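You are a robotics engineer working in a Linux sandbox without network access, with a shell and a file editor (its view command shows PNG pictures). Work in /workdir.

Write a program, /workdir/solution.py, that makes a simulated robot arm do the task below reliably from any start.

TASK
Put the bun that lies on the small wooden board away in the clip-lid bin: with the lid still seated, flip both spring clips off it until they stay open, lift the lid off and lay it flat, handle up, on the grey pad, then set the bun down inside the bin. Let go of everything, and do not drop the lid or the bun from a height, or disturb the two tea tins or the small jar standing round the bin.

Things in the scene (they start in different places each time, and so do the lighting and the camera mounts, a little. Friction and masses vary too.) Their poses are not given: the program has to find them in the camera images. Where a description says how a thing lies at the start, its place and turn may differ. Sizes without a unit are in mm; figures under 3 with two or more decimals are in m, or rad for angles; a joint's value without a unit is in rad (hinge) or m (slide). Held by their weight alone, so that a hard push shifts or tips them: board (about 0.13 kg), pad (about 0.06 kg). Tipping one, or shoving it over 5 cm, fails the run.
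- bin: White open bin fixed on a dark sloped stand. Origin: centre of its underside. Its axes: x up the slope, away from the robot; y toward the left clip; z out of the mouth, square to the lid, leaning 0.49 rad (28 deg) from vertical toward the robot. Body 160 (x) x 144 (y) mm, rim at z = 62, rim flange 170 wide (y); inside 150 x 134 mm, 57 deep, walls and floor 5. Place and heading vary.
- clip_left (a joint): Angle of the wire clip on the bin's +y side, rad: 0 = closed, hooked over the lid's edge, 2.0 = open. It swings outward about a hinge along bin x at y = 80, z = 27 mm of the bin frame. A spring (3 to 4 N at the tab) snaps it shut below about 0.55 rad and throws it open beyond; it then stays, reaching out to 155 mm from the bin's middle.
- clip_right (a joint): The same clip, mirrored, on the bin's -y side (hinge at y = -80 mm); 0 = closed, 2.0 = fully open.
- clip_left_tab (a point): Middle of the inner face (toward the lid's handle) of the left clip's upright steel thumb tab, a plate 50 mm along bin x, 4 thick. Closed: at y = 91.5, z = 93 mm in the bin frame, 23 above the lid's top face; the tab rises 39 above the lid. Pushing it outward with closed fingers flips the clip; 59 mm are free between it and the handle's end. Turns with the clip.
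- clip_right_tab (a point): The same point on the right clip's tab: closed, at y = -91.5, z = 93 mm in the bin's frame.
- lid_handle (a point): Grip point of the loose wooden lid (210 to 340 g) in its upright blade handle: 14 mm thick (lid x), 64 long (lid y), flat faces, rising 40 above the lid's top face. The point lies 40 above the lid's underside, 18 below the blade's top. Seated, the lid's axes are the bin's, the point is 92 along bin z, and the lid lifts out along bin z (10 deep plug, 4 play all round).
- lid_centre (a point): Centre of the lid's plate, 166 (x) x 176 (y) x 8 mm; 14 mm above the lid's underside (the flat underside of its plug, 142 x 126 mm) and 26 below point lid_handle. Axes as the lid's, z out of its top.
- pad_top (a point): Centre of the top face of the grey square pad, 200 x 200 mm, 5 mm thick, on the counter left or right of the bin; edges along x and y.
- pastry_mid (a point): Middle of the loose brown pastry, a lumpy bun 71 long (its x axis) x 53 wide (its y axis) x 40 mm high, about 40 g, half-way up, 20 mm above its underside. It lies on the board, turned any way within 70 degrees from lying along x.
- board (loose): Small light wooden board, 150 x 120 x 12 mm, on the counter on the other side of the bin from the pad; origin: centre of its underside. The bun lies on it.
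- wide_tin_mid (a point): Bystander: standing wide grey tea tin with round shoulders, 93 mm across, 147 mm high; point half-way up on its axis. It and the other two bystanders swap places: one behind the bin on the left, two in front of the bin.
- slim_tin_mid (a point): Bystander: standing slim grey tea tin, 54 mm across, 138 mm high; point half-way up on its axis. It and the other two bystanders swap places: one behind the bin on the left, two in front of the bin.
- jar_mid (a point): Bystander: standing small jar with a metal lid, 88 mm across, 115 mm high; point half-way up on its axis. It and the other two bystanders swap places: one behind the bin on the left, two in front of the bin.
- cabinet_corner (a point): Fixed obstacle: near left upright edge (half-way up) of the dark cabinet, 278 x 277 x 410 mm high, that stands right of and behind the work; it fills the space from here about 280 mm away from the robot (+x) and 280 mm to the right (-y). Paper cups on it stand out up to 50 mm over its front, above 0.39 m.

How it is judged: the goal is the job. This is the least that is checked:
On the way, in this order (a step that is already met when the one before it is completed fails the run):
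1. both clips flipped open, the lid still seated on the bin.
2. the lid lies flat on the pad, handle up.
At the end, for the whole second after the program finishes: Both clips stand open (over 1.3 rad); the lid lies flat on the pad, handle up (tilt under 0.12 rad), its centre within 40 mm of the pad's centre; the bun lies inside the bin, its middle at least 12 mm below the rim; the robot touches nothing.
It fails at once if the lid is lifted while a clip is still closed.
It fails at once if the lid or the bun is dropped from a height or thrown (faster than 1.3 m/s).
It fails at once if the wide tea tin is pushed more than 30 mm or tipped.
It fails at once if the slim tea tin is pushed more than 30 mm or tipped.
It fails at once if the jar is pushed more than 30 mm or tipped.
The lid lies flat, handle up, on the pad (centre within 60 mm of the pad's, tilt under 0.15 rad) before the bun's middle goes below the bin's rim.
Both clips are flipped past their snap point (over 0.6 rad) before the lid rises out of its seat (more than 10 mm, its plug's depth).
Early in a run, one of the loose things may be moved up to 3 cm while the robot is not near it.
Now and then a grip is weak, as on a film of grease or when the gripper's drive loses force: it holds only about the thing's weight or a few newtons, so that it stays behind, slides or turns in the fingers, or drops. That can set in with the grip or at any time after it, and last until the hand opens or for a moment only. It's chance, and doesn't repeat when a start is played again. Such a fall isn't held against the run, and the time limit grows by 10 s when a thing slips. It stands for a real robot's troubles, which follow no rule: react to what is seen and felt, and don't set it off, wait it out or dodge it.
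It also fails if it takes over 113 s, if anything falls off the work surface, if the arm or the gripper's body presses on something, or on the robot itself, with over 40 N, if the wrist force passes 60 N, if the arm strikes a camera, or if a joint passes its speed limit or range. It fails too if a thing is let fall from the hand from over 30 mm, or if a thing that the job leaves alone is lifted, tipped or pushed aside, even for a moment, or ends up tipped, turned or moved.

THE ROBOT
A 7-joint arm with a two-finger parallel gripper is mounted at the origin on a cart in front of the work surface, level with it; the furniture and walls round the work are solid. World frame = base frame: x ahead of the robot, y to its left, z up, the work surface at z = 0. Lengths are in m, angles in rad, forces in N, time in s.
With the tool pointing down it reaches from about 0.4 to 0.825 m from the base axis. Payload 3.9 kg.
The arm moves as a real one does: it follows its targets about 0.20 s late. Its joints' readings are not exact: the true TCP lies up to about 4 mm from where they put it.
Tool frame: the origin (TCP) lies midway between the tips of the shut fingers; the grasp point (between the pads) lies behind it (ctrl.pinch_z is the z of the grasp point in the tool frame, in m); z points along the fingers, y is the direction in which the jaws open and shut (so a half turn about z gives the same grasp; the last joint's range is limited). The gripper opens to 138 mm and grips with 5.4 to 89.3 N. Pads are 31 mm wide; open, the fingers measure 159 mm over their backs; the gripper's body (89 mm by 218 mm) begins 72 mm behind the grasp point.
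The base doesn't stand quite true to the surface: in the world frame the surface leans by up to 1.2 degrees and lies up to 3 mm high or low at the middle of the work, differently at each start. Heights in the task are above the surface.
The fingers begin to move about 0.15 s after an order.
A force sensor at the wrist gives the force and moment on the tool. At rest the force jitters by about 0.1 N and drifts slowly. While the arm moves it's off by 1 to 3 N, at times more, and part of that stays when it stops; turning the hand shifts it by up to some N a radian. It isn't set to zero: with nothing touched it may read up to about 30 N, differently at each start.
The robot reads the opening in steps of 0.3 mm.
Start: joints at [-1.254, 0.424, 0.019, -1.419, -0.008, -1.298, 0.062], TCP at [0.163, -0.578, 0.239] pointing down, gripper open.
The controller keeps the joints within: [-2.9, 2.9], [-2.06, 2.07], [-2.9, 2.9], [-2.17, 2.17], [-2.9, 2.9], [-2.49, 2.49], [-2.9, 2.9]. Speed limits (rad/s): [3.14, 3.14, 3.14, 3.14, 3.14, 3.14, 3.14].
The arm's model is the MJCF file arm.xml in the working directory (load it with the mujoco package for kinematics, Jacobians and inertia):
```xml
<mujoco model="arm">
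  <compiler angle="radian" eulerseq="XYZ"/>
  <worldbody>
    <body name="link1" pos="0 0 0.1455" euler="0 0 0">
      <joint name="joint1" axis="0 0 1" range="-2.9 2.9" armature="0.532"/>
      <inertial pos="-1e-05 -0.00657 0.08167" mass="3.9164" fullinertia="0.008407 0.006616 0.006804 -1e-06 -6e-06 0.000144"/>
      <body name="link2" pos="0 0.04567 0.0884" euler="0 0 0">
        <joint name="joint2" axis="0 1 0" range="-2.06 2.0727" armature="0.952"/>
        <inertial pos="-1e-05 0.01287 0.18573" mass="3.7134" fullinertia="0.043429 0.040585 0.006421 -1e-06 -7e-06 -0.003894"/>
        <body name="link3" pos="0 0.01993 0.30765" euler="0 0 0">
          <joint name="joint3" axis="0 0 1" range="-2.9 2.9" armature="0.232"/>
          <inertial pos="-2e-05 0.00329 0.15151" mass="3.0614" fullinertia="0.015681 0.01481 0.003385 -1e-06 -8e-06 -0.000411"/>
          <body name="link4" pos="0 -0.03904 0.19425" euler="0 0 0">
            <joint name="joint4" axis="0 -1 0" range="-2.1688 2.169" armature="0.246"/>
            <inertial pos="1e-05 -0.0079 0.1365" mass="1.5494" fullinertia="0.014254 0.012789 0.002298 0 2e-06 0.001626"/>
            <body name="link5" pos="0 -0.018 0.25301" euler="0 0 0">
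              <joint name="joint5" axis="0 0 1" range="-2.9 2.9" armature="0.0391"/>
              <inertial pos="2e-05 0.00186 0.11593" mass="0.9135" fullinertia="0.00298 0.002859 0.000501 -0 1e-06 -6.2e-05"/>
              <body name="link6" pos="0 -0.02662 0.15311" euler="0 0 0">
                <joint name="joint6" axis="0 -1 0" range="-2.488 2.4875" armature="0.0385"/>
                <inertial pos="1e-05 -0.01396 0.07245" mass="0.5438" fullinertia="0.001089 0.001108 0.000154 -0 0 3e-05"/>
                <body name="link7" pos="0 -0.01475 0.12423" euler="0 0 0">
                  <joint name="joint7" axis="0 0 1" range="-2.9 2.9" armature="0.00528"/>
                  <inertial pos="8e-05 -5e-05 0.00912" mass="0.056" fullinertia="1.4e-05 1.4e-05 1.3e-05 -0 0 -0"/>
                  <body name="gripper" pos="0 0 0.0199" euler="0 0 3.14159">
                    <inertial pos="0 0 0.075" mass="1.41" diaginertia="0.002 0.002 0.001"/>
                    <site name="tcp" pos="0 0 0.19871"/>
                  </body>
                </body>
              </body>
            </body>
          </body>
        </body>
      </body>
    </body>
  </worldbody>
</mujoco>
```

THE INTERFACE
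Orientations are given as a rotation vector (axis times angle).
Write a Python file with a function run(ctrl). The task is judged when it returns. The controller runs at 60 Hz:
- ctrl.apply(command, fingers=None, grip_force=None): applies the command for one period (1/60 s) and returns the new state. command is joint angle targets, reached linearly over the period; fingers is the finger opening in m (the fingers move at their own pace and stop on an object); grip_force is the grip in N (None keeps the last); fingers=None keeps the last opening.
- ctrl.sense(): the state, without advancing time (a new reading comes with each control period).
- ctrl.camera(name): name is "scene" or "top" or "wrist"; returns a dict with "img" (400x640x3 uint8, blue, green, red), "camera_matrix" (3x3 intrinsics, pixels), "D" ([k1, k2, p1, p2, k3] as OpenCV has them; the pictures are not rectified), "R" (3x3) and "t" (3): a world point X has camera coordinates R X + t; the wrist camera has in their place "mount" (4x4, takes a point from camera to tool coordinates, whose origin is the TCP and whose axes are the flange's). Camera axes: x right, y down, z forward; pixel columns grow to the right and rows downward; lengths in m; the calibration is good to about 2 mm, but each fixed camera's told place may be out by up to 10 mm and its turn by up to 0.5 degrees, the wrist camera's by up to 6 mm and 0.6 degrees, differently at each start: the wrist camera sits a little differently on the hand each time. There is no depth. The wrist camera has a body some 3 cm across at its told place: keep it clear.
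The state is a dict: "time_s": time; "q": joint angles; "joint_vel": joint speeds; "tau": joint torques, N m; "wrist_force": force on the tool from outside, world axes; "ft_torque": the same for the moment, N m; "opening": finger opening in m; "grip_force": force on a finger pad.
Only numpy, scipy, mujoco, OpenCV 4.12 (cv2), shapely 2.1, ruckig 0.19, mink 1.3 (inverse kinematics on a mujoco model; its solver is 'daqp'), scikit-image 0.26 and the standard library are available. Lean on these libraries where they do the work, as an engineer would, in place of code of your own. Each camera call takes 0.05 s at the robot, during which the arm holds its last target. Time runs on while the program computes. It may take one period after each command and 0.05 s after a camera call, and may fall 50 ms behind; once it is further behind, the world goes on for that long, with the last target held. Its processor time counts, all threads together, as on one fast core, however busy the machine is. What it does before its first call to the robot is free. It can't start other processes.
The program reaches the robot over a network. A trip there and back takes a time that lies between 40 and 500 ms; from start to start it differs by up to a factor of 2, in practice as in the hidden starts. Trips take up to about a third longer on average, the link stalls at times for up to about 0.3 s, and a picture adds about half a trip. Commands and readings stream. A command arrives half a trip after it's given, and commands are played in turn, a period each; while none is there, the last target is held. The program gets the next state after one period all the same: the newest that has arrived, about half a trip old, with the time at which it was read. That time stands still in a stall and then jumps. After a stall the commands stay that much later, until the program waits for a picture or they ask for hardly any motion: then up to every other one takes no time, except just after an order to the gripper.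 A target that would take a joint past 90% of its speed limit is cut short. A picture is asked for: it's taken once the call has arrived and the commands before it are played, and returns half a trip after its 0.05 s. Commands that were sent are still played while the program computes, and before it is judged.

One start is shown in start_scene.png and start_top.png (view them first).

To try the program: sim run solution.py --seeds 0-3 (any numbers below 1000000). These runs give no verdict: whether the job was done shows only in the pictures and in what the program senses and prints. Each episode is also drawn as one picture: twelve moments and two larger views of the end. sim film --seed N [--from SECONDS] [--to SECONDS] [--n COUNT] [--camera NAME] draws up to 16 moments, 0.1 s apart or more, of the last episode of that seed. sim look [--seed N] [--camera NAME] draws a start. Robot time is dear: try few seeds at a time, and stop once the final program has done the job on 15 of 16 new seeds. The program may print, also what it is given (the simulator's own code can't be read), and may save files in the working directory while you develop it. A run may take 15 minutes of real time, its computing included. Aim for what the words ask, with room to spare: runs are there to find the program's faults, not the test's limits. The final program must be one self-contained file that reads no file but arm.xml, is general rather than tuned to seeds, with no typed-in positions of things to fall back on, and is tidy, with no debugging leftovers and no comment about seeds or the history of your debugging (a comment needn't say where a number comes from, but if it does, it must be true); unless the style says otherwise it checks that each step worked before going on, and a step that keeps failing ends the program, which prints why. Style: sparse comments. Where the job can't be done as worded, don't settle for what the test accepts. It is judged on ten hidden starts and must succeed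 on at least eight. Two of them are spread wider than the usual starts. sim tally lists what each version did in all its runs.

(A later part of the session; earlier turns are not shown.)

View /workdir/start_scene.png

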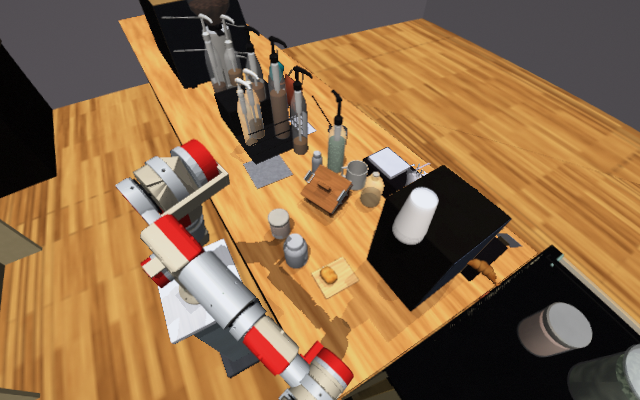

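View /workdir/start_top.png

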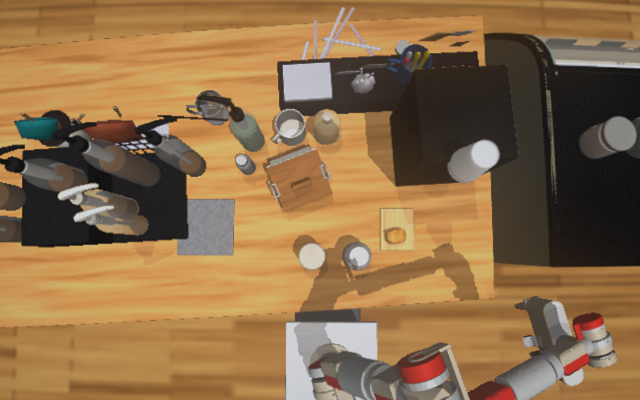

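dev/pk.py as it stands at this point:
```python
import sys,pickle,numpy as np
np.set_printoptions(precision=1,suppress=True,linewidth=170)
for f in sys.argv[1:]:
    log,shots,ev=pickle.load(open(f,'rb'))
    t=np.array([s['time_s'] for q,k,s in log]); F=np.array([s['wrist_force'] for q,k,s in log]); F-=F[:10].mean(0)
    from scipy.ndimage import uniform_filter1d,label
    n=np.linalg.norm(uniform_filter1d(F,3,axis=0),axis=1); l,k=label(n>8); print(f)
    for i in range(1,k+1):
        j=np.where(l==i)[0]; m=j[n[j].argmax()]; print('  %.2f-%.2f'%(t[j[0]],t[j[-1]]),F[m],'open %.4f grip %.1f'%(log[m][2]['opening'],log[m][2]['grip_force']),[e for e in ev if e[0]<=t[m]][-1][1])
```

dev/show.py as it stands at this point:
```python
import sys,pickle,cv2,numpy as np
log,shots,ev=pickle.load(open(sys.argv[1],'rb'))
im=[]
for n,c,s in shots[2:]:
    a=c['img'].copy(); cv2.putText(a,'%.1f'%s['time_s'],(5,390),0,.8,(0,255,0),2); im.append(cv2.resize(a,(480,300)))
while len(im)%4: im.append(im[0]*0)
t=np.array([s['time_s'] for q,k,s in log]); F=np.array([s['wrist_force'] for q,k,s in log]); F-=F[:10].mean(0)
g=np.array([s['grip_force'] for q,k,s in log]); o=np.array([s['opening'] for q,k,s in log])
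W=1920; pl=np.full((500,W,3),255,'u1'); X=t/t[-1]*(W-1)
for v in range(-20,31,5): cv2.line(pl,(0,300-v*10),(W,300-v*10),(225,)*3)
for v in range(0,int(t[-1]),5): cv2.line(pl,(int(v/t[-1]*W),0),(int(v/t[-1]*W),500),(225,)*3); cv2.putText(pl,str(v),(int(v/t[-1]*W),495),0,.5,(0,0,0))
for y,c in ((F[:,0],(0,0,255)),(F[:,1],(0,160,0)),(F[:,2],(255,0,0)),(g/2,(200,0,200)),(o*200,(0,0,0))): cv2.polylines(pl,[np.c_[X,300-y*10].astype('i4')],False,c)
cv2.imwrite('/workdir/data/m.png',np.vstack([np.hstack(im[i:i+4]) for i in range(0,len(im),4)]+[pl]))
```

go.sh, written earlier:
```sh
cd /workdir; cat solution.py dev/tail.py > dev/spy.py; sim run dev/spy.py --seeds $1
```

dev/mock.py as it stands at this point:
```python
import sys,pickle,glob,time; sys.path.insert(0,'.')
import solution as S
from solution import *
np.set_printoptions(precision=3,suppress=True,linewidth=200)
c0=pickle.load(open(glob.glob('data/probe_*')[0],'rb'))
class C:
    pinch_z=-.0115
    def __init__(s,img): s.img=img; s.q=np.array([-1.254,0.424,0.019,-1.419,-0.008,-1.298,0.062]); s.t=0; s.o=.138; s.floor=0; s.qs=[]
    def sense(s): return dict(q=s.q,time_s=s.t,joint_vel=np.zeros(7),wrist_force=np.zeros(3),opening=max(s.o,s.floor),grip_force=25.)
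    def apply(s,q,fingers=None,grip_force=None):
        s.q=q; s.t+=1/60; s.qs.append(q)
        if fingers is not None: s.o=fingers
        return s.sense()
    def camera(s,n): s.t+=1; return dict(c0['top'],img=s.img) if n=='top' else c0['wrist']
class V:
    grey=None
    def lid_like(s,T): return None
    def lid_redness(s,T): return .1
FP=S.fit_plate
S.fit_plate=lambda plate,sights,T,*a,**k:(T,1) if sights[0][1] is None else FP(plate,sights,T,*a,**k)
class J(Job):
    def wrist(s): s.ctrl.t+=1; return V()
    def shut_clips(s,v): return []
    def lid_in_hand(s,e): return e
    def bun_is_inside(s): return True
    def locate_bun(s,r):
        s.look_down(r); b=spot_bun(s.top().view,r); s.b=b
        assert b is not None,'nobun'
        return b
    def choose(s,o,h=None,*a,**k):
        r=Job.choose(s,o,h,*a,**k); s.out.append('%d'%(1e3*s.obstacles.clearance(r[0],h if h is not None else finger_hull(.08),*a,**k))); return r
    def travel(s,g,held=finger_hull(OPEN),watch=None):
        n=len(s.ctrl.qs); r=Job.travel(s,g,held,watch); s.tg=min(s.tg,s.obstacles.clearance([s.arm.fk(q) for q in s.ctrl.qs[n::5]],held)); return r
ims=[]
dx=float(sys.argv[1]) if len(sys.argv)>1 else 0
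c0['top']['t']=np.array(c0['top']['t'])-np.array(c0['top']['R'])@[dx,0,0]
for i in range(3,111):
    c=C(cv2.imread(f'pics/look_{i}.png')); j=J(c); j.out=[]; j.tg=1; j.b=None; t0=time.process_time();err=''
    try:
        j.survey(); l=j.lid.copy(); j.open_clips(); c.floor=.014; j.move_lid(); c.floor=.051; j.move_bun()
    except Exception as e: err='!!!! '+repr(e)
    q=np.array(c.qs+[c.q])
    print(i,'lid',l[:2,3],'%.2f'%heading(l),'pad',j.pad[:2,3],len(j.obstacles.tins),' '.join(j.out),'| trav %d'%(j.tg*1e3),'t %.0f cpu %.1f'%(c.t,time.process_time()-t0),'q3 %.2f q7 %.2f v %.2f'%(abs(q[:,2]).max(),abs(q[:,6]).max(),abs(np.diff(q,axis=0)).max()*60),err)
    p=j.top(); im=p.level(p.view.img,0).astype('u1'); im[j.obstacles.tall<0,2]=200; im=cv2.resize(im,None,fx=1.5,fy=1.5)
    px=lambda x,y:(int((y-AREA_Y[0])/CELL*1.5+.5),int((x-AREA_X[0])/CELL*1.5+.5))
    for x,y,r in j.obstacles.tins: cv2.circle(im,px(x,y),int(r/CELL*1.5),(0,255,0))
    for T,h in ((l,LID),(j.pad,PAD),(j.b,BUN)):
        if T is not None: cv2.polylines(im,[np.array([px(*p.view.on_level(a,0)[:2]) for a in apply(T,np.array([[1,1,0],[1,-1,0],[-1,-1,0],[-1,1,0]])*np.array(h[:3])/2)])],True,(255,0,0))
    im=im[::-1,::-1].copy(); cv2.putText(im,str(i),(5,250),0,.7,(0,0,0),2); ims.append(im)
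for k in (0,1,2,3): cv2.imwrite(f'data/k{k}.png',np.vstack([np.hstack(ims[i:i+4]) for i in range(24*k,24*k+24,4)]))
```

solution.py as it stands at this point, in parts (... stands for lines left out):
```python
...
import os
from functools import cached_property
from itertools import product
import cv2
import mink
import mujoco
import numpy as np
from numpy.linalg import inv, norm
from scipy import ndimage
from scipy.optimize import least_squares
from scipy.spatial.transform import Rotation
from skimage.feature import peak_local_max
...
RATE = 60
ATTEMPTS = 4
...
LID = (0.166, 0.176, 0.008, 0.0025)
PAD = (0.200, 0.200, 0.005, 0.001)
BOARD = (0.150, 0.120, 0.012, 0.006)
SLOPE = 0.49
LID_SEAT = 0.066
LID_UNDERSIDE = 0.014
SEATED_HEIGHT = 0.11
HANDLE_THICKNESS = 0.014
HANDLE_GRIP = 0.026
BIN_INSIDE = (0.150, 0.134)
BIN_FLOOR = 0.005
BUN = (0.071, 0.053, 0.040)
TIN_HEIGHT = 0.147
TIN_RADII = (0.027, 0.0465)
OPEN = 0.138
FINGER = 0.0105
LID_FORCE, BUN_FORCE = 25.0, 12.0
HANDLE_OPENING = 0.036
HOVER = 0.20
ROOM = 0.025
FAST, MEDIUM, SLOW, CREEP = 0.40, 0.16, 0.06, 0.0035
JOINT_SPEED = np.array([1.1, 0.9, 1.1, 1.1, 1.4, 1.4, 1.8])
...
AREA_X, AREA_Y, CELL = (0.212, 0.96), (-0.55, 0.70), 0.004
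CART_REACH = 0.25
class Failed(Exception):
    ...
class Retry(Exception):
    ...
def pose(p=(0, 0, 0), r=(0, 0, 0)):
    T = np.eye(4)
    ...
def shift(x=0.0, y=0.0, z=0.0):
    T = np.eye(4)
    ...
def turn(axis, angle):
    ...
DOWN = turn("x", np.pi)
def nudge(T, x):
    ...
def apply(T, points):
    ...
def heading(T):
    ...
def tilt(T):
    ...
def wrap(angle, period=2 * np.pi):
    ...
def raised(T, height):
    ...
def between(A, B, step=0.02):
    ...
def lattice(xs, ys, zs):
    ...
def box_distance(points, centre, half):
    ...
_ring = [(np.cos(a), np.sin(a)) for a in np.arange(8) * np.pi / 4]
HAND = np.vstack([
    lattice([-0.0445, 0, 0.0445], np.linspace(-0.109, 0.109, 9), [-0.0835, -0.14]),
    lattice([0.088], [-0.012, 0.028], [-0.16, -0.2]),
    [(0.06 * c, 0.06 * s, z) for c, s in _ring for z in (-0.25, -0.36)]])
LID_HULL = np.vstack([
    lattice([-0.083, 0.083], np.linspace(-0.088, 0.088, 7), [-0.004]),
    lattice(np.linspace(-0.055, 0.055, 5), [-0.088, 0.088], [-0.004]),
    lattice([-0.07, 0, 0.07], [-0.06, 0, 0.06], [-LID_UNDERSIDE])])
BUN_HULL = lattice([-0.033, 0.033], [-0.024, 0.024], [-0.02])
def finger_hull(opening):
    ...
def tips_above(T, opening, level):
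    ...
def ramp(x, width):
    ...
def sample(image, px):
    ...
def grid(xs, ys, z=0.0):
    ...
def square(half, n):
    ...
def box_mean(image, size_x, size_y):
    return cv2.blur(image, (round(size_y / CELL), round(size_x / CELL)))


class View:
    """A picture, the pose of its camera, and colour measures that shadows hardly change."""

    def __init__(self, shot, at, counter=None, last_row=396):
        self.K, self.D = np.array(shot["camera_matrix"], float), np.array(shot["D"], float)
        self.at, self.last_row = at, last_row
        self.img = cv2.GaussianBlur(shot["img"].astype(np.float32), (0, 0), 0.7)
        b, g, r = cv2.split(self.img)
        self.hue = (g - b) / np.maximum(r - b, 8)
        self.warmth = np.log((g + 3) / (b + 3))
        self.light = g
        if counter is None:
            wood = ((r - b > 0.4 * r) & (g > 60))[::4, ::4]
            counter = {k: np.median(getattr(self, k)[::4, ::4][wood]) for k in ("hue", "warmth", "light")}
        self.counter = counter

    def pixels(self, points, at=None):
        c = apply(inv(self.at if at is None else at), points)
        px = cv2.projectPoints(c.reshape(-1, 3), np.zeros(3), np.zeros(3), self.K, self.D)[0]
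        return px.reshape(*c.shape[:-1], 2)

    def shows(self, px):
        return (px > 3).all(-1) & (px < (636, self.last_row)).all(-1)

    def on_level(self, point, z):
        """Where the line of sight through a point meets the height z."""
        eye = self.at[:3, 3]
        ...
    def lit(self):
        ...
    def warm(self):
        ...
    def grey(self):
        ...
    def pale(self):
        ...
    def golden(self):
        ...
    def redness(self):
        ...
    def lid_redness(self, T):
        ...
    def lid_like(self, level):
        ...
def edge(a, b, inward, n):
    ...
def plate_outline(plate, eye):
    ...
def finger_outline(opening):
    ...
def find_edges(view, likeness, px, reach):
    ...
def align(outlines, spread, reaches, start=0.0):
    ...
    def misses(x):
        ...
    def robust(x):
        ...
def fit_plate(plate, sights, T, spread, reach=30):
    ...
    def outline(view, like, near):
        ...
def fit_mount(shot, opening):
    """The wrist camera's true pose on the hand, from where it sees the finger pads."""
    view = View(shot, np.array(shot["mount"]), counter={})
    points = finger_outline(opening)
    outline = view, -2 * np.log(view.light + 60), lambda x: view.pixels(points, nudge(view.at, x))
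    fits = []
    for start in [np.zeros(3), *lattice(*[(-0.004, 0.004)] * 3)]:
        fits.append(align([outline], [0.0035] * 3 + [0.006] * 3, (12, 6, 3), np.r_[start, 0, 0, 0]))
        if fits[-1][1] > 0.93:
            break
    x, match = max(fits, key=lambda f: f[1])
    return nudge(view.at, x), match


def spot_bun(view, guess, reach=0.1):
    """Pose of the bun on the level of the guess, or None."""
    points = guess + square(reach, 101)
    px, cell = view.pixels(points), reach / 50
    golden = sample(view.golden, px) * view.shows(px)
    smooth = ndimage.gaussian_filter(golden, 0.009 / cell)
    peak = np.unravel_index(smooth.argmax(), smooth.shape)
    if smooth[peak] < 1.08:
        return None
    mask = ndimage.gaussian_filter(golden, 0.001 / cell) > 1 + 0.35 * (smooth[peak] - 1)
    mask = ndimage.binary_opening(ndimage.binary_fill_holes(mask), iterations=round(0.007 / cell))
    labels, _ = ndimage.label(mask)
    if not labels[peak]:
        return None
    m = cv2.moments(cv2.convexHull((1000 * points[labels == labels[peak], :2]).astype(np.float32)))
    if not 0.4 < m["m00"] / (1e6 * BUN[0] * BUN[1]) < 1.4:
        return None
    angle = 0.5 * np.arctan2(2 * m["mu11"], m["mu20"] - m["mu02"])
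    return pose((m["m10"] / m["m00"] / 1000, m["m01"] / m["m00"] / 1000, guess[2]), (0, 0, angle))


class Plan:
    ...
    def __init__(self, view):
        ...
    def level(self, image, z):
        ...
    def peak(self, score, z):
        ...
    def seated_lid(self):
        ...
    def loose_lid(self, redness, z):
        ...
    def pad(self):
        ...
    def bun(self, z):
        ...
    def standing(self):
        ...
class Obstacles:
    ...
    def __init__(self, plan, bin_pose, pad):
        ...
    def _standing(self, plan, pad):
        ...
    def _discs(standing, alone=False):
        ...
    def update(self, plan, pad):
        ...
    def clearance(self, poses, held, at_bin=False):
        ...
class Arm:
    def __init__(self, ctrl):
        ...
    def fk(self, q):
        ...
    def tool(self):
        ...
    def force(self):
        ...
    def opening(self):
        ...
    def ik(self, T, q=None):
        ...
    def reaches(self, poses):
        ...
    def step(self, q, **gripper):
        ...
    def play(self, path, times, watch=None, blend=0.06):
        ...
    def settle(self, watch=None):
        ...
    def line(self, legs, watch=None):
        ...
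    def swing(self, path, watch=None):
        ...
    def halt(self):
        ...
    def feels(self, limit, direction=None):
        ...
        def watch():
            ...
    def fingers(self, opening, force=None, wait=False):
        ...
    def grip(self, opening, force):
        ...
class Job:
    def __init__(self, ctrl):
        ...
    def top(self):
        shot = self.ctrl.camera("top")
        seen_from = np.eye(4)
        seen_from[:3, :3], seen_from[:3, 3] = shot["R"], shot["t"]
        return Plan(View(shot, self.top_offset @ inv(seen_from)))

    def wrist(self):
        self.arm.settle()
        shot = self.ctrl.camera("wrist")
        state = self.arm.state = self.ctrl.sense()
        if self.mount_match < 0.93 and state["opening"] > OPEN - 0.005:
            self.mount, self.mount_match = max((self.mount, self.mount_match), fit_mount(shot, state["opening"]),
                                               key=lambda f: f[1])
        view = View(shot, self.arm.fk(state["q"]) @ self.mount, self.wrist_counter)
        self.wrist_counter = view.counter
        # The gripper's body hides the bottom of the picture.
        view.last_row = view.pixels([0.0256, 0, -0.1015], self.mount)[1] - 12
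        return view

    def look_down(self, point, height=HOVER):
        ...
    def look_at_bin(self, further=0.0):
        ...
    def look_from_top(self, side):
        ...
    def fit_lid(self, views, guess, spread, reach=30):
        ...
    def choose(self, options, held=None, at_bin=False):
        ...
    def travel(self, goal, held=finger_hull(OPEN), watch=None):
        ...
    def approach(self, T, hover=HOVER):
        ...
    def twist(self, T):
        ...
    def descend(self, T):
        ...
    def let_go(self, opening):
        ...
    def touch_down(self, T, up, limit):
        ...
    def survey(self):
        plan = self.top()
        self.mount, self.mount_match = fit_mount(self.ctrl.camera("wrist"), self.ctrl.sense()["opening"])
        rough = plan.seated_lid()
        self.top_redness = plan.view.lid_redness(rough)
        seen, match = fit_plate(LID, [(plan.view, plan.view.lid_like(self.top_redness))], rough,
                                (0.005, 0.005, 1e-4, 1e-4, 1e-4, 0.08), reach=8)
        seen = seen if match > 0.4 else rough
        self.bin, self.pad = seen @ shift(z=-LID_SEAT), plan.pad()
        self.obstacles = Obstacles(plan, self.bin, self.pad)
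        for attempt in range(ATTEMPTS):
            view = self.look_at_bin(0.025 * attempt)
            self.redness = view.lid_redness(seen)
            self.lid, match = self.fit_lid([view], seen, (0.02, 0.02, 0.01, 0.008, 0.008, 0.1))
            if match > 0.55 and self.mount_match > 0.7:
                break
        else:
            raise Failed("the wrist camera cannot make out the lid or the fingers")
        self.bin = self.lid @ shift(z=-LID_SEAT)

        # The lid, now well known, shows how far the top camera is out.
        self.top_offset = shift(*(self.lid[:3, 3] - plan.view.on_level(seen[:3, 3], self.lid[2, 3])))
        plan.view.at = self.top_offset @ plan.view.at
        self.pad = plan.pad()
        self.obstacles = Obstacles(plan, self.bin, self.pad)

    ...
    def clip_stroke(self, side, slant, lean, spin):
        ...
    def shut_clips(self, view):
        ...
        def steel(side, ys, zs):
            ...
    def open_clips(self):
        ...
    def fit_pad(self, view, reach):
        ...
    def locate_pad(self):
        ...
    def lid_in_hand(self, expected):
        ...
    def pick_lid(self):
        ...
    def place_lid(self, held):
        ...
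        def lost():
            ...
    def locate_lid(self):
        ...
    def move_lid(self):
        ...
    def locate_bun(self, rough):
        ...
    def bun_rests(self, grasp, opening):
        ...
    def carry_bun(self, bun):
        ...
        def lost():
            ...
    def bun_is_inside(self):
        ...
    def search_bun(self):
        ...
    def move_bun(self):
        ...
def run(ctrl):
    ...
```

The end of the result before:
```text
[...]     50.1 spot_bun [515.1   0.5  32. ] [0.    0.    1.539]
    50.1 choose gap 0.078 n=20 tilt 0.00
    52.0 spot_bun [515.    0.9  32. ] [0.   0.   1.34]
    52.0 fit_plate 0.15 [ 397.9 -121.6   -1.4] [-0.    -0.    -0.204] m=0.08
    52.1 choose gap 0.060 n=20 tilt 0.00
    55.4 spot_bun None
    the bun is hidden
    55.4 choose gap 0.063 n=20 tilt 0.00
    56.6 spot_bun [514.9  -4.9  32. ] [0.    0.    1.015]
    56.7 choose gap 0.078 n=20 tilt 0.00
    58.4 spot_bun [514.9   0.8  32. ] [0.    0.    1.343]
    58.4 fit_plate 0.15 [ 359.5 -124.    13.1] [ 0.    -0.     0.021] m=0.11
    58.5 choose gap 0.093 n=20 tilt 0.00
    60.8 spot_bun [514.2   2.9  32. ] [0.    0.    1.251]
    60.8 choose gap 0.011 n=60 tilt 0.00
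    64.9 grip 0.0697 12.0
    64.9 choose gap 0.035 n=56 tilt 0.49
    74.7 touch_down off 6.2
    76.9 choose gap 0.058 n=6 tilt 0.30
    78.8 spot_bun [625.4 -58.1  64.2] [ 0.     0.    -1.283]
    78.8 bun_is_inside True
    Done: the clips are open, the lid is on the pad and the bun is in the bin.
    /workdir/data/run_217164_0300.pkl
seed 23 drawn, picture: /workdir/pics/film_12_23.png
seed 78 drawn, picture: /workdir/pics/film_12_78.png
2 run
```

```bash
cd /workdir; python dev/pk.py data/run_2171*; python dev/show.py data/run_217164_0300.pkl
```

View /workdir/data/m.png

```text
data/run_217122_1318.pkl
data/run_217164_0300.pkl
  59.51-59.51 [-2.6 11.1  2.5] open 0.1375 grip 0.0 choose
  70.93-71.72 [-9.6 -0.1 15.5] open 0.0697 grip 12.0 touch_down
  74.62-75.07 [-7.8 -0.3 10.3] open 0.0697 grip 12.0 touch_down
```

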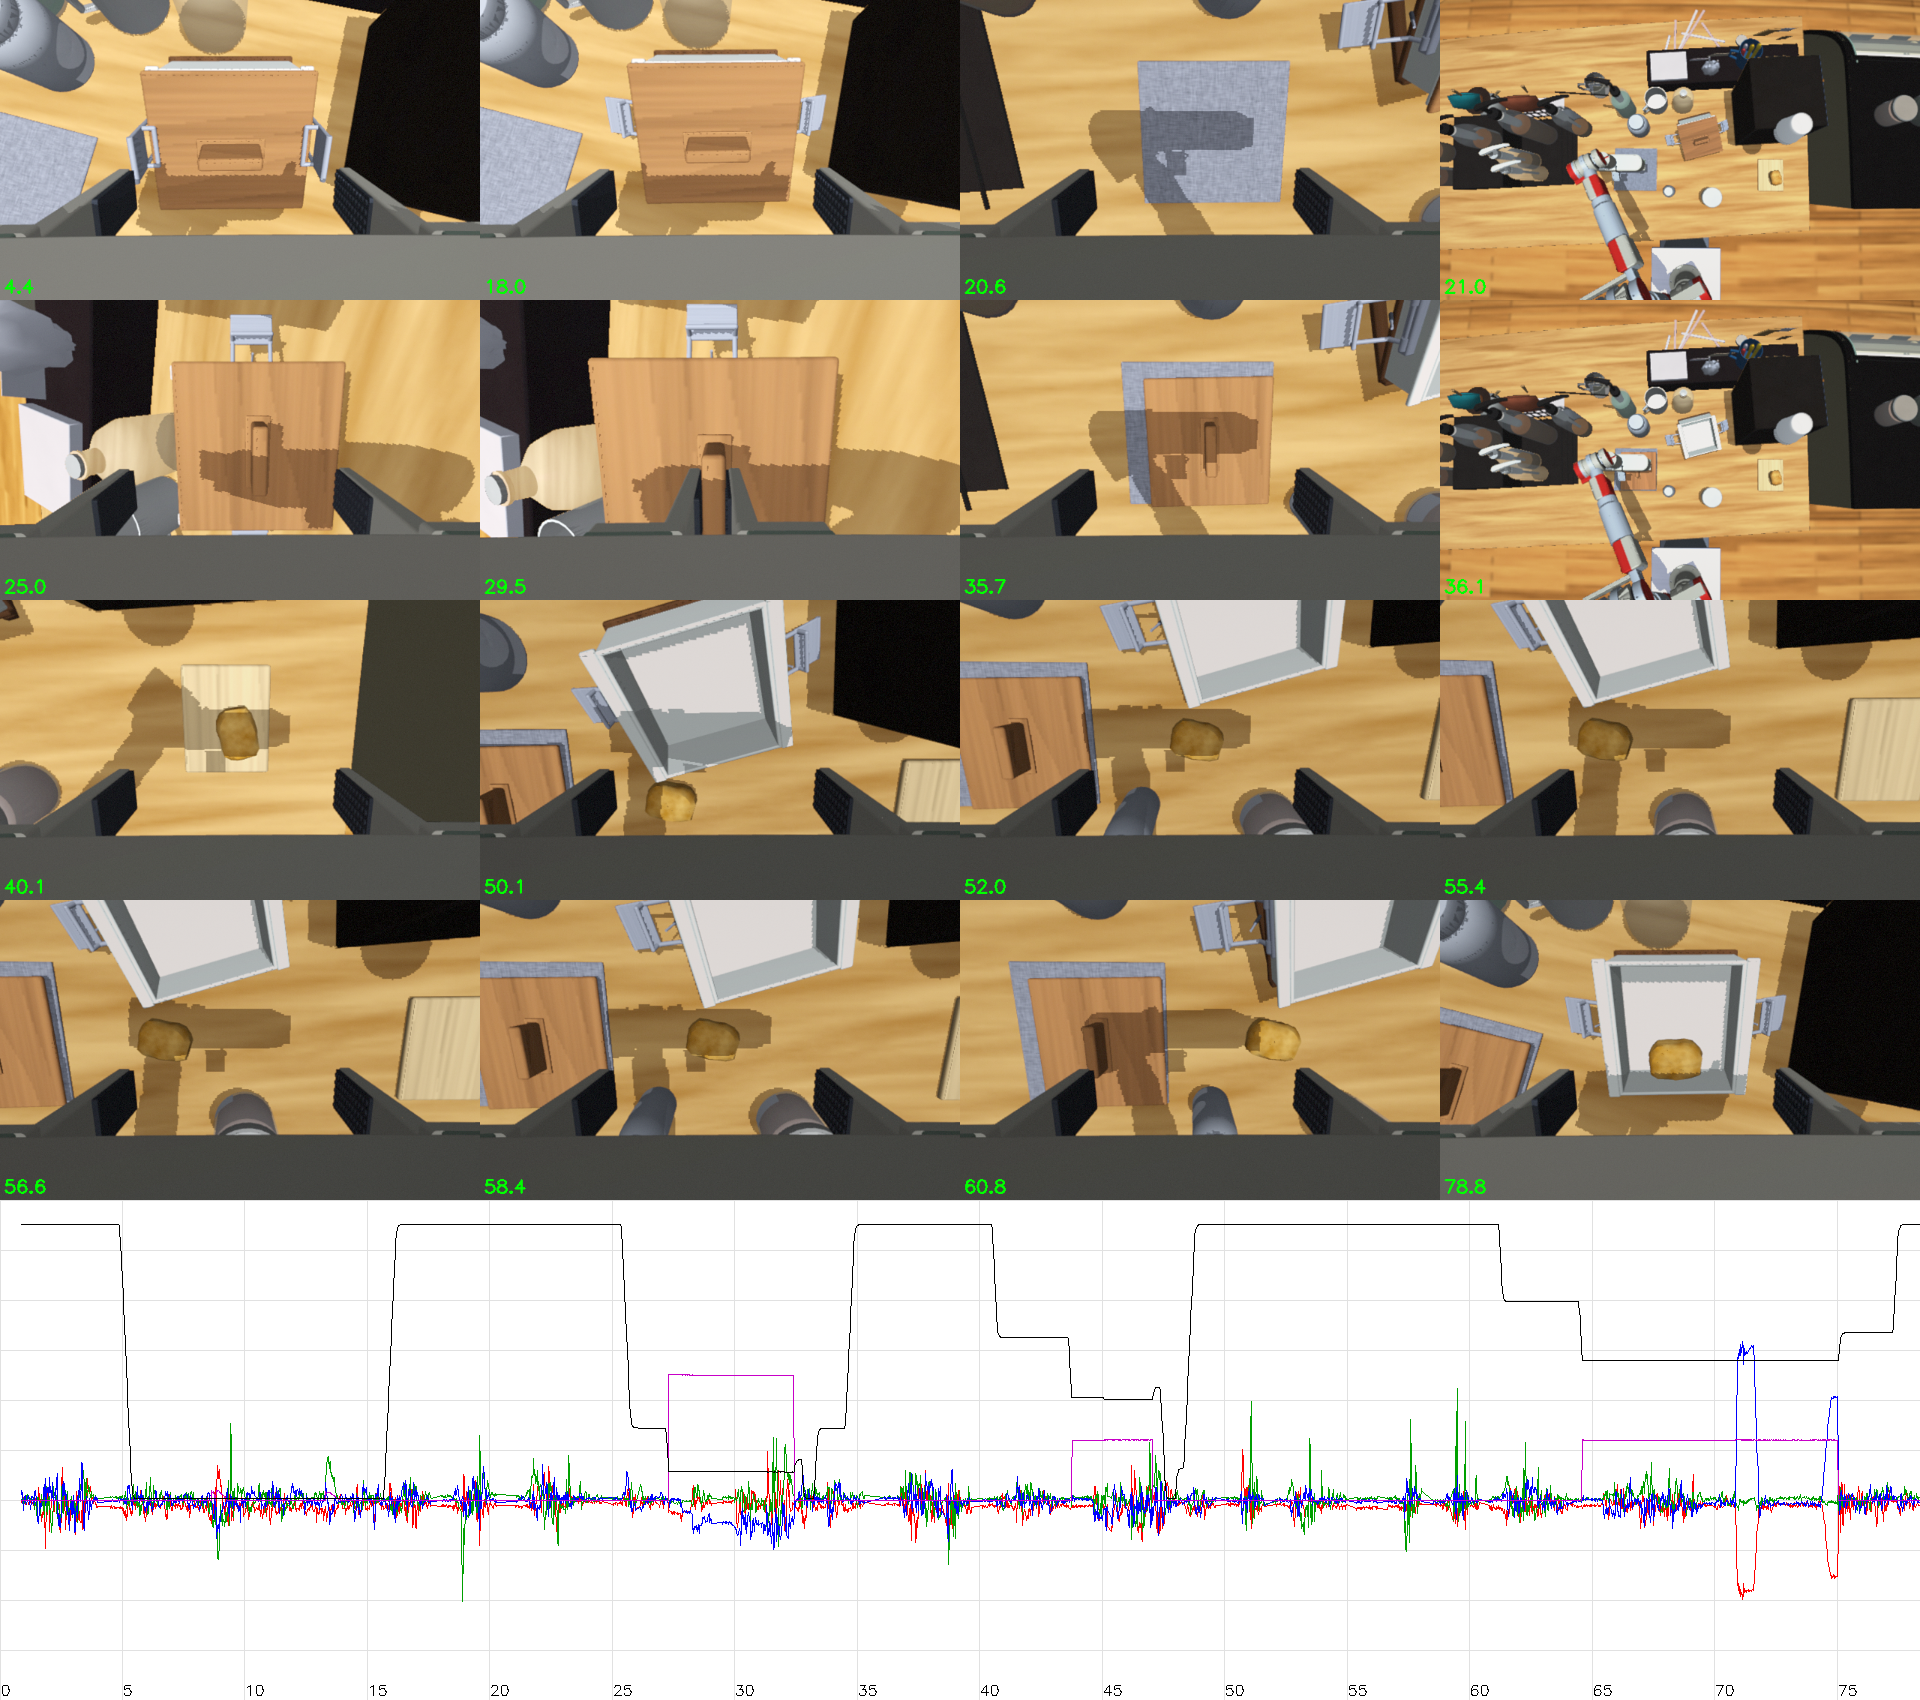

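```bash
cd /workdir; cat > dev/b1.py <<'E'
import sys,pickle,glob,time; sys.path.insert(0,'.')
from solution import *
import solution as S
np.set_printoptions(precision=3,suppress=True,linewidth=150)
class C:
    def sense(s): return {'q':np.zeros(7)}
a=Arm(C()); ims=[];cm=lambda v:cv2.applyColorMap(np.clip(v*255,0,255).astype('u1'),cv2.COLORMAP_TURBO)
log,shots,ev=pickle.load(open('data/run_217164_0300.pkl','rb')); m,_=fit_mount(shots[1][1],.1375); cnt=View(shots[2][1],m).counter; print(cnt)
for n,c,s in shots[11:17]:
    V=View(c,a.fk(s['q'])@m,cnt); g=np.array([.515,0,.02]); px=V.pixels(g+square(.075,300)); t=time.process_time(); b=spot_bun(V,g); t=time.process_time()-t
    im=sample(c['img'],px)
    if b is not None:
        print(b[:3,3],heading(b),t); k=(apply(b,np.array([[1,1,0],[1,-1,0],[-1,-1,0],[-1,1,0]])*np.array(BUN)/2)-g)[:,1::-1]/.0005+150; cv2.polylines(im,[k.astype('i4')],True,(255,0,0))
    ims.append(np.vstack([im,cm((sample(V.golden,px)-.7)/1.2),cm((sample(V.warm,px)-.7)/1.2),cm(sample(V.hue-cnt['hue'],px)/.3+.5)]))
cv2.imwrite('data/m.png',np.hstack(ims))
E
python dev/b1.py
```

View /workdir/data/m.png

```text
{'hue': np.float32(0.6100342), 'warmth': np.float32(0.42881), 'light': np.float32(163.91162)}
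[0.512 0.001 0.02 ] 1.3067370328542354 0.00872048000000003
[0.512 0.001 0.02 ] 1.2983267438394663 0.009630043000000033
[ 0.512 -0.     0.02 ] 1.2613198651812358 0.010224223999999893
```

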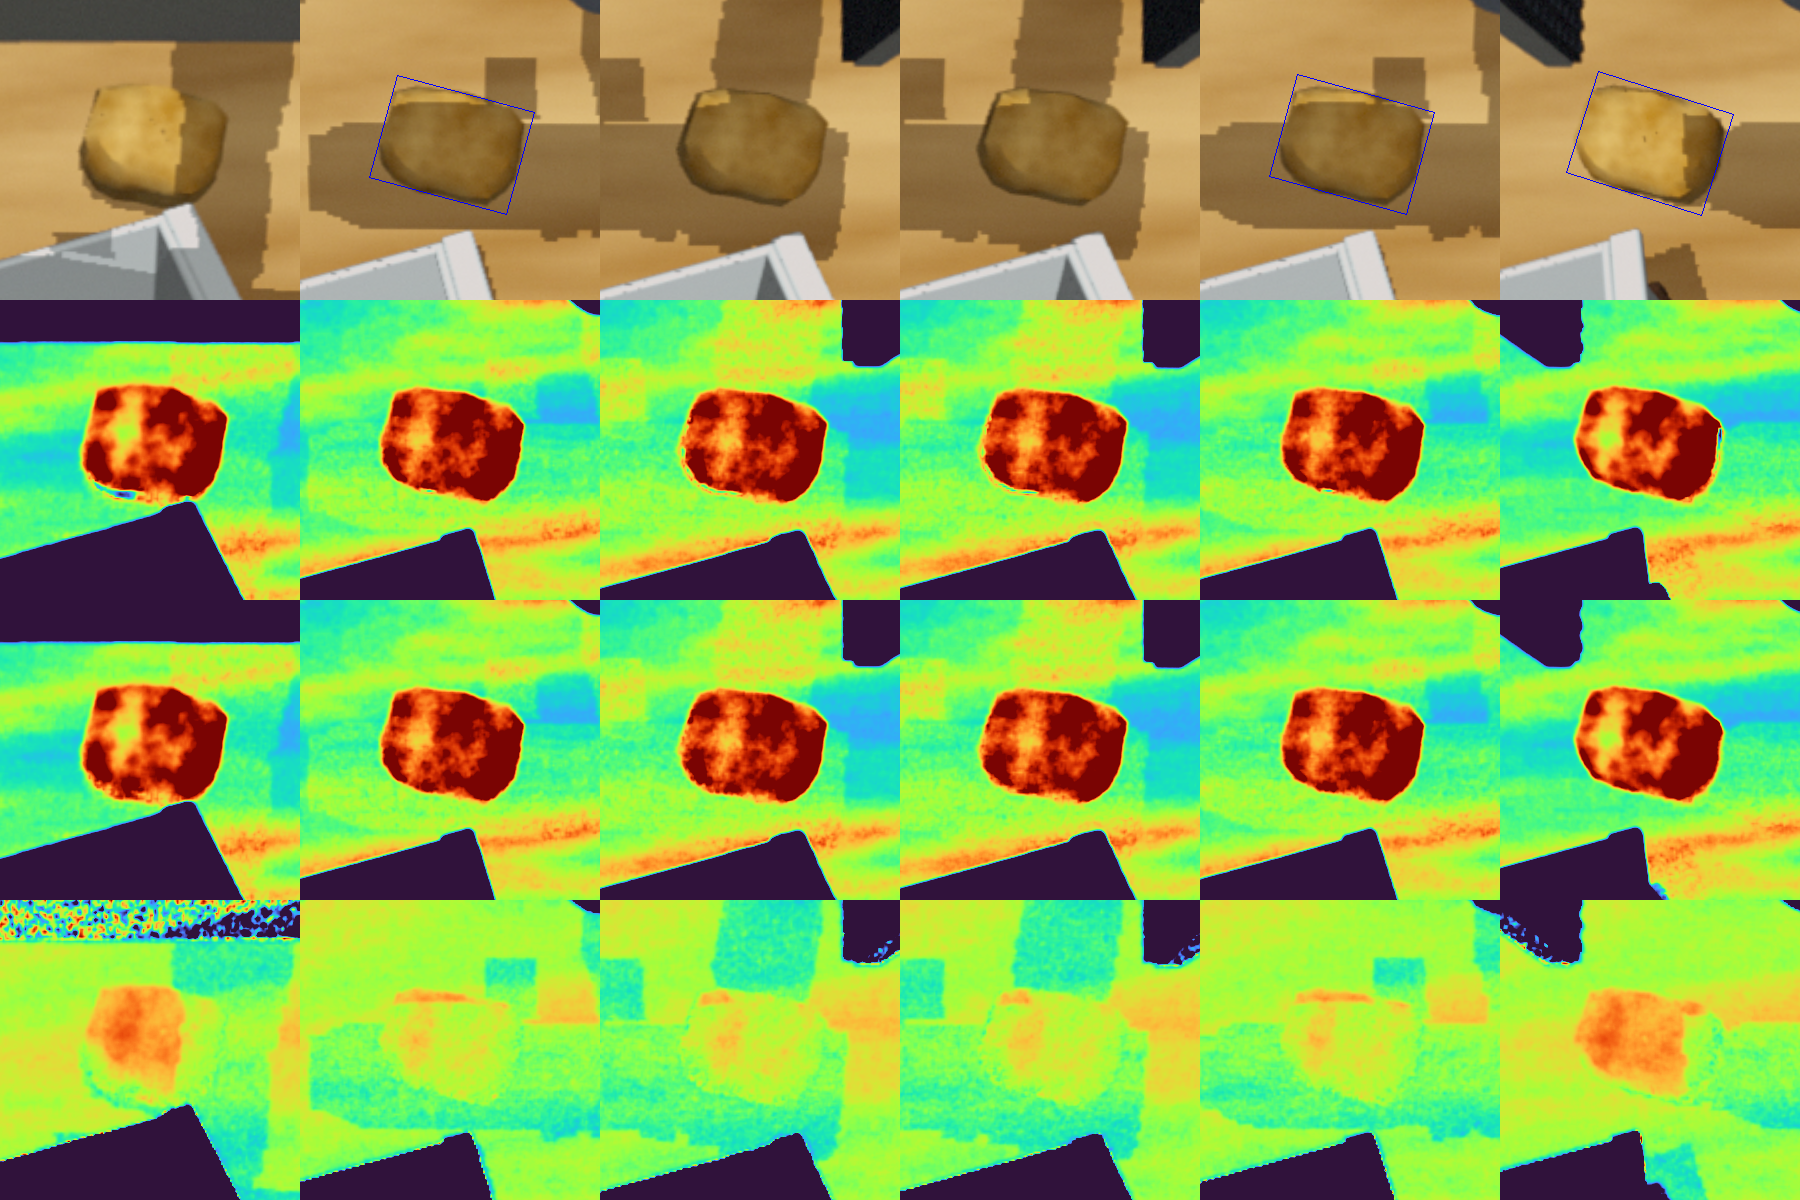

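```bash
cd /workdir; python - <<'E'
exec(open('dev/ed.py').read())
rep("        if counter is None:\n","    def pixels(",'''        self.counter = counter

    def read_counter(self, left_out=None):
        """Take the counter's colour from this picture, apart from what covers the given world points."""
        b, g, r = cv2.split(self.img)
        wood = ((r - b > 0.4 * r) & (g > 60)).astype(np.uint8)
        if left_out is not None:
            cv2.fillConvexPoly(wood, cv2.convexHull(self.pixels(left_out).astype(np.int32)), 0)
        wood = wood[::4, ::4] > 0
        self.counter = {k: np.median(getattr(self, k)[::4, ::4][wood]) for k in ("hue", "warmth", "light")}
        return self

''')
sub("    def __init__(self, shot, at, counter=None, last_row=396):","    def __init__(self, shot, at, counter=None):")
sub("self.at, self.last_row = at, last_row","self.at, self.last_row = at, 396")
sub('View(shot, np.array(shot["mount"]), counter={})','View(shot, np.array(shot["mount"]))')
sub("return Plan(View(shot, self.top_offset @ inv(seen_from)))","return Plan(View(shot, self.top_offset @ inv(seen_from)).read_counter())")
sub("        self.wrist_counter = view.counter\n","")
sub("            self.redness = view.lid_redness(seen)","            self.wrist_counter = view.read_counter(apply(seen, square(0.11, 2)).reshape(-1, 3)).counter\n            self.redness = view.lid_redness(seen)")
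rep("    smooth = ndimage.gaussian_filter(golden, 0.009","    m = cv2.moments",'''    smooth = ndimage.gaussian_filter(np.maximum(golden, 0.8), 0.013 / cell)
    peak = np.unravel_index(smooth.argmax(), smooth.shape)
    away = norm(points - points[peak], axis=-1)
    inner = np.median(golden[away < 0.022])
    outer = max(np.percentile(golden[(away > 0.048) & (away < 0.062)], 75), 0.95)
    if inner < outer + 0.12:
        return None
    mask = ndimage.gaussian_filter(golden, 0.001 / cell) > outer + 0.4 * (inner - outer)
    mask = ndimage.binary_fill_holes(mask | (away < 0.012)) & (away < 0.062)
    labels, _ = ndimage.label(ndimage.binary_opening(mask, iterations=round(0.007 / cell)))
''')
save()
E
sed -i 's/cnt=View(shots\[2\]\[1\],m).counter/V=View(shots[2][1],a.fk(shots[2][2]["q"])@m); cnt=V.read_counter(apply(shift(.646,-.055,.107)@turn("z",.26)@turn("y",-.49),square(.11,2)).reshape(-1,3)).counter/' dev/b1.py; python dev/b1.py
sed -i 's/^    def lid_redness(s,T): return .1/    def lid_redness(s,T): return .1\n    counter=None\n    def read_counter(s,p): return s/' dev/mock.py
python - <<'E'
import pickle,glob,numpy as np
from scipy.ndimage import uniform_filter1d
for f in sorted(glob.glob('/workdir/data/run_*')):
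    log,shots,ev=pickle.load(open(f,'rb')); F=np.array([s['wrist_force'] for q,k,s in log]); g=np.array([s['grip_force'] for q,k,s in log]); F-=F[:10].mean(0)
    n=np.linalg.norm(uniform_filter1d(F,4,axis=0),axis=1); free=uniform_filter1d((g>0)*1.,30)<1e-6; print(f,np.round(np.sort(n[free])[-1],1))
E
```

```bash
cd /workdir; sh dev/go.sh 65,71,200 "('lid',0.1),('lid',3.3),('bun',0.2),('bun',1.9)"
```

```text
{'hue': np.float32(0.6438652), 'warmth': np.float32(0.44548234), 'light': np.float32(196.87283)}
[0.51  0.002 0.02 ] 1.4552275224518132 0.012081745000000144
[0.511 0.001 0.02 ] 1.3495831335061355 0.012378832999999867
[0.512 0.003 0.02 ] 1.3047239936234292 0.013689545999999941
[0.512 0.004 0.02 ] 1.335685330214142 0.012543818000000151
[0.511 0.002 0.02 ] 1.3632685157970257 0.009303931000000043
[ 0.511 -0.002  0.02 ] 1.3079686192883648 0.011768023000000127
/workdir/data/run_215761_1071.pkl 5.4
/workdir/data/run_216576_0647.pkl 4.8
/workdir/data/run_216579_0027.pkl 5.2
/workdir/data/run_216581_0023.pkl 5.0
/workdir/data/run_216583_0379.pkl 6.3
/workdir/data/run_217122_1318.pkl 6.2
/workdir/data/run_217164_0300.pkl 7.1
```

```text
seed 65: stopped at 133.01 s: out of time (133.01 s, 1.42 s of it while the program computed)
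  peaks (forces smoothed over 0.04 s; joint_speed as a share of its limit): {'wrist_N': 40.77, 'joint_speed': 0.58}
  printed:
    0.6 fit_mount 1.00
    0.6 fit_plate 0.166 [552.   -2.4 108. ] [-0.068 -0.486 -0.217] m=0.65
    0.8 choose gap 0.081 n=6 tilt 0.30
    4.2 fit_plate 0.166 [551.9  -1.4 107.6] [-0.066 -0.491 -0.217] m=0.70
    4.2 choose gap 0.035 n=18 tilt 0.36
    14.5 choose gap 0.080 n=6 tilt 0.30
    16.4 shut_clips []
    16.4 choose gap 0.111 n=20 tilt 0.00
    18.7 fit_plate 0.2 [432.  310.4  -1.2] [-0.001 -0.001 -0.003] m=1.00
    19.0 choose gap 0.015 n=90 tilt 0.33
    22.1 fit_plate 0.166 [551.6  -2.3 107.3] [-0.069 -0.489 -0.219] m=0.63
    the grip is weak
    25.9 grip 0.0174 24.7
    26.0 FAULT
    27.7 fit_plate 0.166 [532.9   7.  126.2] [-0.03  -0.32  -0.217] m=0.71
    27.7 lid_in_hand [-2.7  4.1 -1. ] [0.021 0.009 0.   ]
    the lid is sliding in the fingers
    30.4 choose gap 0.078 n=20 tilt 0.00
    33.2 fit_plate 0.166 [567.8  -9.7 127.6] [ 0.234 -0.394 -0.175] m=0.32
    36.1 choose gap 0.138 n=20 tilt 0.00
    39.4 choose gap 0.072 n=20 tilt 0.00
    42.7 fit_plate 0.166 [508.4  11.3  92. ] [-0.045 -0.398 -0.222] m=0.80
    42.7 fit_plate 0.166 [507.7  11.1  99.5] [-0.388 -0.392  1.275] m=0.43
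    42.7 fit_plate 0.166 [508.4  11.3  92. ] [-0.045 -0.398 -0.222] m=0.80
    42.7 fit_plate 0.166 [507.7  11.1  99.6] [-0.388 -0.392  1.275] m=0.43
    42.7 fit_plate 0.166 [508.4  11.3  92. ] [-0.045 -0.398 -0.222] m=0.79
    42.7 fit_plate 0.166 [507.7  11.1  99.6] [-0.389 -0.392  1.275] m=0.43
    42.7 fit_plate 0.2 [434.1 312.3  -3.5] [-0.002 -0.002 -0.003] m=0.95
    the lid is not lying on the pad yet
    42.7 choose gap 0.013 n=90 tilt 0.24
    45.5 fit_plate 0.166 [508.7  11.3  92.8] [-0.042 -0.397 -0.223] m=0.76
    48.1 grip 0.0172 24.6
    49.9 fit_plate 0.166 [495.1  13.4 114.8] [-0.016 -0.24  -0.224] m=0.96
    49.9 lid_in_hand [ 0.7 -0.7 -1.5] [ 0.008 -0.002 -0.   ]
    49.9 choose gap 0.069 n=60 tilt 0.01
    51.7 FAULT
    the lid slipped out of the hand
    53.7 choose gap 0.101 n=20 tilt 0.00
    56.3 fit_plate 0.166 [410.  312.1  20.6] [0.014 0.03  0.027] m=0.03
    60.0 choose gap 0.140 n=20 tilt 0.00
    63.3 choose gap 0.047 n=20 tilt 0.00
    65.1 fit_plate 0.166 [483.3 267.   14.4] [ 0.008  0.006 -0.097] m=0.95
    65.1 fit_plate 0.166 [480.7 265.6  29.3] [-0.229 -0.232  1.452] m=0.49
    65.1 fit_plate 0.166 [483.2 267.   14.4] [ 0.008  0.005 -0.097] m=0.95
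    65.1 fit_plate 0.166 [480.5 263.9  30.6] [-0.273 -0.2    1.478] m=0.57
    65.1 fit_plate 0.166 [483.3 267.   14.3] [ 0.008  0.007 -0.097] m=0.95
    65.1 fit_plate 0.166 [480.5 263.9  30.6] [-0.275 -0.2    1.478] m=0.57
    65.1 fit_plate 0.2 [434.9 308.8  -1.7] [-0.003 -0.003 -0.004] m=0.52
    the lid is not lying on the pad yet
    65.1 choose gap 0.041 n=90 tilt 0.01
    68.1 fit_plate 0.166 [481.6 266.7  15.3] [-0.     0.003 -0.096] m=0.94
    71.1 grip 0.0140 25.0
    72.7 fit_plate 0.166 [481.6 267.2  37.2] [-0.01   0.007 -0.096] m=1.00
    72.7 lid_in_hand [ 0.1  0.6 -0.1] [-0.01   0.003 -0.001]
    72.7 choose gap 0.091 n=60 tilt 0.01
    77.0 fit_plate 0.166 [434.9 309.2  42.8] [-0.005 -0.004 -0.003] m=1.00
    77.0 lid_in_hand [-0.   0.2 -0.1] [-0.001 -0.001 -0.001]
    80.3 touch_down off 1.2
    82.1 choose gap 0.104 n=20 tilt 0.00
    84.7 fit_plate 0.166 [435.4 308.8  14.3] [-0.005  0.003 -0.003] m=1.00
    84.7 fit_plate 0.2 [433.9 308.6  -1.7] [-0.003 -0.001 -0.004] m=1.00
    85.3 choose gap 0.090 n=20 tilt 0.00
    89.9 spot_bun [ 375.4 -292.7   32. ] [ 0.     0.    -1.534]
    89.9 fit_plate 0.15 [ 410.  -306.3    4.5] [-0.001  0.002 -0.004] m=1.00
    89.9 choose gap 0.092 n=60 tilt 0.00
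    94.5 grip 0.0512 12.0
    94.5 choose gap 0.021 n=120 tilt 0.34
    94.7 FAULT
    the bun slipped out of the hand
    96.7 choose gap 0.098 n=20 tilt 0.00
    99.3 spot_bun [ 375.8 -291.7   32. ] [ 0.     0.    -1.463]
    99.3 choose gap 0.097 n=20 tilt 0.00
    100.3 spot_bun [ 375.5 -291.3   32. ] [ 0.     0.    -1.462]
    100.3 fit_plate 0.15 [ 410.3 -305.9    3.6] [-0.001 -0.001 -0.003] m=1.00
    100.3 choose gap 0.092 n=60 tilt 0.00
    the grip is weak
    106.5 grip 0.0512 12.0
    106.5 choose gap 0.021 n=120 tilt 0.34
    108.4 FAULT
    the bun slipped out of the hand
    109.4 choose gap 0.073 n=20 tilt 0.00
    112.0 spot_bun None
    114.9 choose gap 0.032 n=20 tilt 0.00
    118.4 spot_bun [ 605.  -194.1   32. ] [ 0.     0.    -1.339]
    118.4 fit_plate 0.15 [ 457.  -303.6    7.7] [0.    0.    0.073] m=0.37
    118.5 choose gap 0.023 n=20 tilt 0.00
    120.0 spot_bun [ 606.1 -192.7   32. ] [ 0.     0.    -1.391]
    120.0 choose gap -0.002 n=60 tilt 0.20
    124.9 grip 0.0517 11.9
    124.9 choose gap 0.022 n=144 tilt 0.29
seed 71: ran (43.63 s, 0.89 s of it while the program computed)
  peaks (forces smoothed over 0.04 s; joint_speed as a share of its limit): {'wrist_N': 17.34, 'joint_speed': 0.54}
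  printed:
    0.7 fit_mount 1.00
    0.7 fit_plate 0.166 [571.4 110.7 109.5] [ 0.023 -0.49   0.105] m=0.75
    0.8 choose gap 0.097 n=6 tilt 0.30
    5.2 fit_plate 0.166 [582.1 110.8 105. ] [ 0.019 -0.505  0.106] m=0.82
    5.2 choose gap 0.053 n=18 tilt 0.37
    15.5 choose gap 0.094 n=6 tilt 0.30
    17.5 shut_clips []
    17.5 choose gap 0.048 n=20 tilt 0.00
    20.1 fit_plate 0.2 [468.1 401.7  -8.8] [-0.005 -0.009 -0.001] m=1.00
    20.6 choose gap 0.023 n=90 tilt 0.45
    23.7 fit_plate 0.166 [582.6 111.6 106.1] [ 0.015 -0.502  0.106] m=0.95
    26.1 grip 0.0172 24.3
    26.1 FAULT
    27.8 fit_plate 0.166 [568.2 110.1 119.6] [ 0.007 -0.341  0.104] m=0.98
    27.8 lid_in_hand [ 0.5 -0.6 -8.3] [-0.001 -0.001 -0.002]
    the lid is sliding in the fingers
    30.4 choose gap 0.064 n=20 tilt 0.00
    32.7 fit_plate 0.166 [568.  119.3 122.6] [ 0.065 -0.655  0.171] m=0.15
    36.3 choose gap 0.117 n=20 tilt 0.00
    39.3 choose gap 0.113 n=20 tilt 0.00
    41.7 fit_plate 0.166 [478.2 107.   49.8] [ 0.029 -0.722  0.113] m=0.98
    41.7 fit_plate 0.166 [479.1 105.2  61.5] [-0.566 -0.684  1.567] m=0.65
    41.7 fit_plate 0.166 [478.2 107.   49.9] [ 0.029 -0.722  0.113] m=0.98
    41.7 fit_plate 0.166 [479.1 105.2  61.4] [-0.565 -0.685  1.567] m=0.65
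    41.7 fit_plate 0.166 [478.2 107.   49.9] [ 0.029 -0.722  0.113] m=0.98
    41.7 fit_plate 0.166 [479.1 105.2  61.5] [-0.566 -0.684  1.567] m=0.65
    41.7 fit_plate 0.2 [470.  403.   -8.7] [-0.014 -0.012 -0.001] m=0.85
    the lid is not lying on the pad yet
    Stopped: no pose for the hand is both free and within reach.
    /workdir/data/run_217311_0474.pkl
seed 200: ran (44.23 s, 0.97 s of it while the program computed)
  peaks (forces smoothed over 0.04 s; joint_speed as a share of its limit): {'wrist_N': 48.45, 'joint_speed': 0.51}
  printed:
    0.8 fit_mount 1.00
    0.8 fit_plate 0.166 [569.  -80.7 107.8] [-0.059 -0.488 -0.253] m=0.67
    1.1 choose gap 0.101 n=6 tilt 0.30
    4.4 fit_plate 0.166 [576.  -72.8 110.7] [-0.059 -0.501 -0.256] m=0.83
    4.4 choose gap 0.063 n=18 tilt 0.36
    14.8 choose gap 0.102 n=6 tilt 0.30
    17.1 shut_clips []
    17.2 choose gap 0.098 n=20 tilt 0.00
    20.6 fit_plate 0.2 [ 409.5 -427.3    0.7] [ 0.    -0.011 -0.001] m=1.00
    21.0 choose gap 0.024 n=90 tilt 0.37
    24.0 fit_plate 0.166 [576.2 -71.9 111.2] [-0.065 -0.5   -0.252] m=1.02
    26.4 grip 0.0174 24.5
    26.5 FAULT
    28.4 fit_plate 0.166 [561.4 -69.4 123. ] [-0.042 -0.339 -0.254] m=0.96
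    28.4 lid_in_hand [ 0.1 -0.9 -9.4] [ 0.004 -0.001 -0.   ]
    the lid is sliding in the fingers
    31.1 choose gap 0.031 n=20 tilt 0.00
    34.2 fit_plate 0.166 [565.3 -67.8 126.9] [-0.084 -0.621 -0.128] m=0.09
    37.7 choose gap 0.087 n=20 tilt 0.00
    40.4 choose gap 0.113 n=20 tilt 0.00
    42.3 fit_plate 0.166 [461.2 -47.3  50. ] [-0.076 -0.62  -0.254] m=0.96
    42.3 fit_plate 0.166 [462.1 -47.   61.4] [-0.625 -0.426  1.279] m=0.48
    42.3 fit_plate 0.166 [461.2 -47.3  50. ] [-0.076 -0.62  -0.254] m=0.96
    42.3 fit_plate 0.166 [462.1 -46.9  61.5] [-0.625 -0.426  1.279] m=0.48
    42.3 fit_plate 0.166 [461.2 -47.3  50. ] [-0.076 -0.62  -0.253] m=0.96
    42.3 fit_plate 0.166 [461.9 -47.   61.2] [-0.626 -0.427  1.28 ] m=0.51
    42.3 fit_plate 0.2 [ 407.2 -426.1    0.6] [ 0.001 -0.013 -0.004] m=0.82
    the lid is not lying on the pad yet
    Stopped: no pose for the hand is both free and within reach.
    /workdir/data/run_217324_0654.pkl
seed 65 drawn, picture: /workdir/pics/film_15_65.png
seed 71 drawn, picture: /workdir/pics/film_15_71.png
seed 200 drawn, picture: /workdir/pics/film_15_200.png
3 run
```

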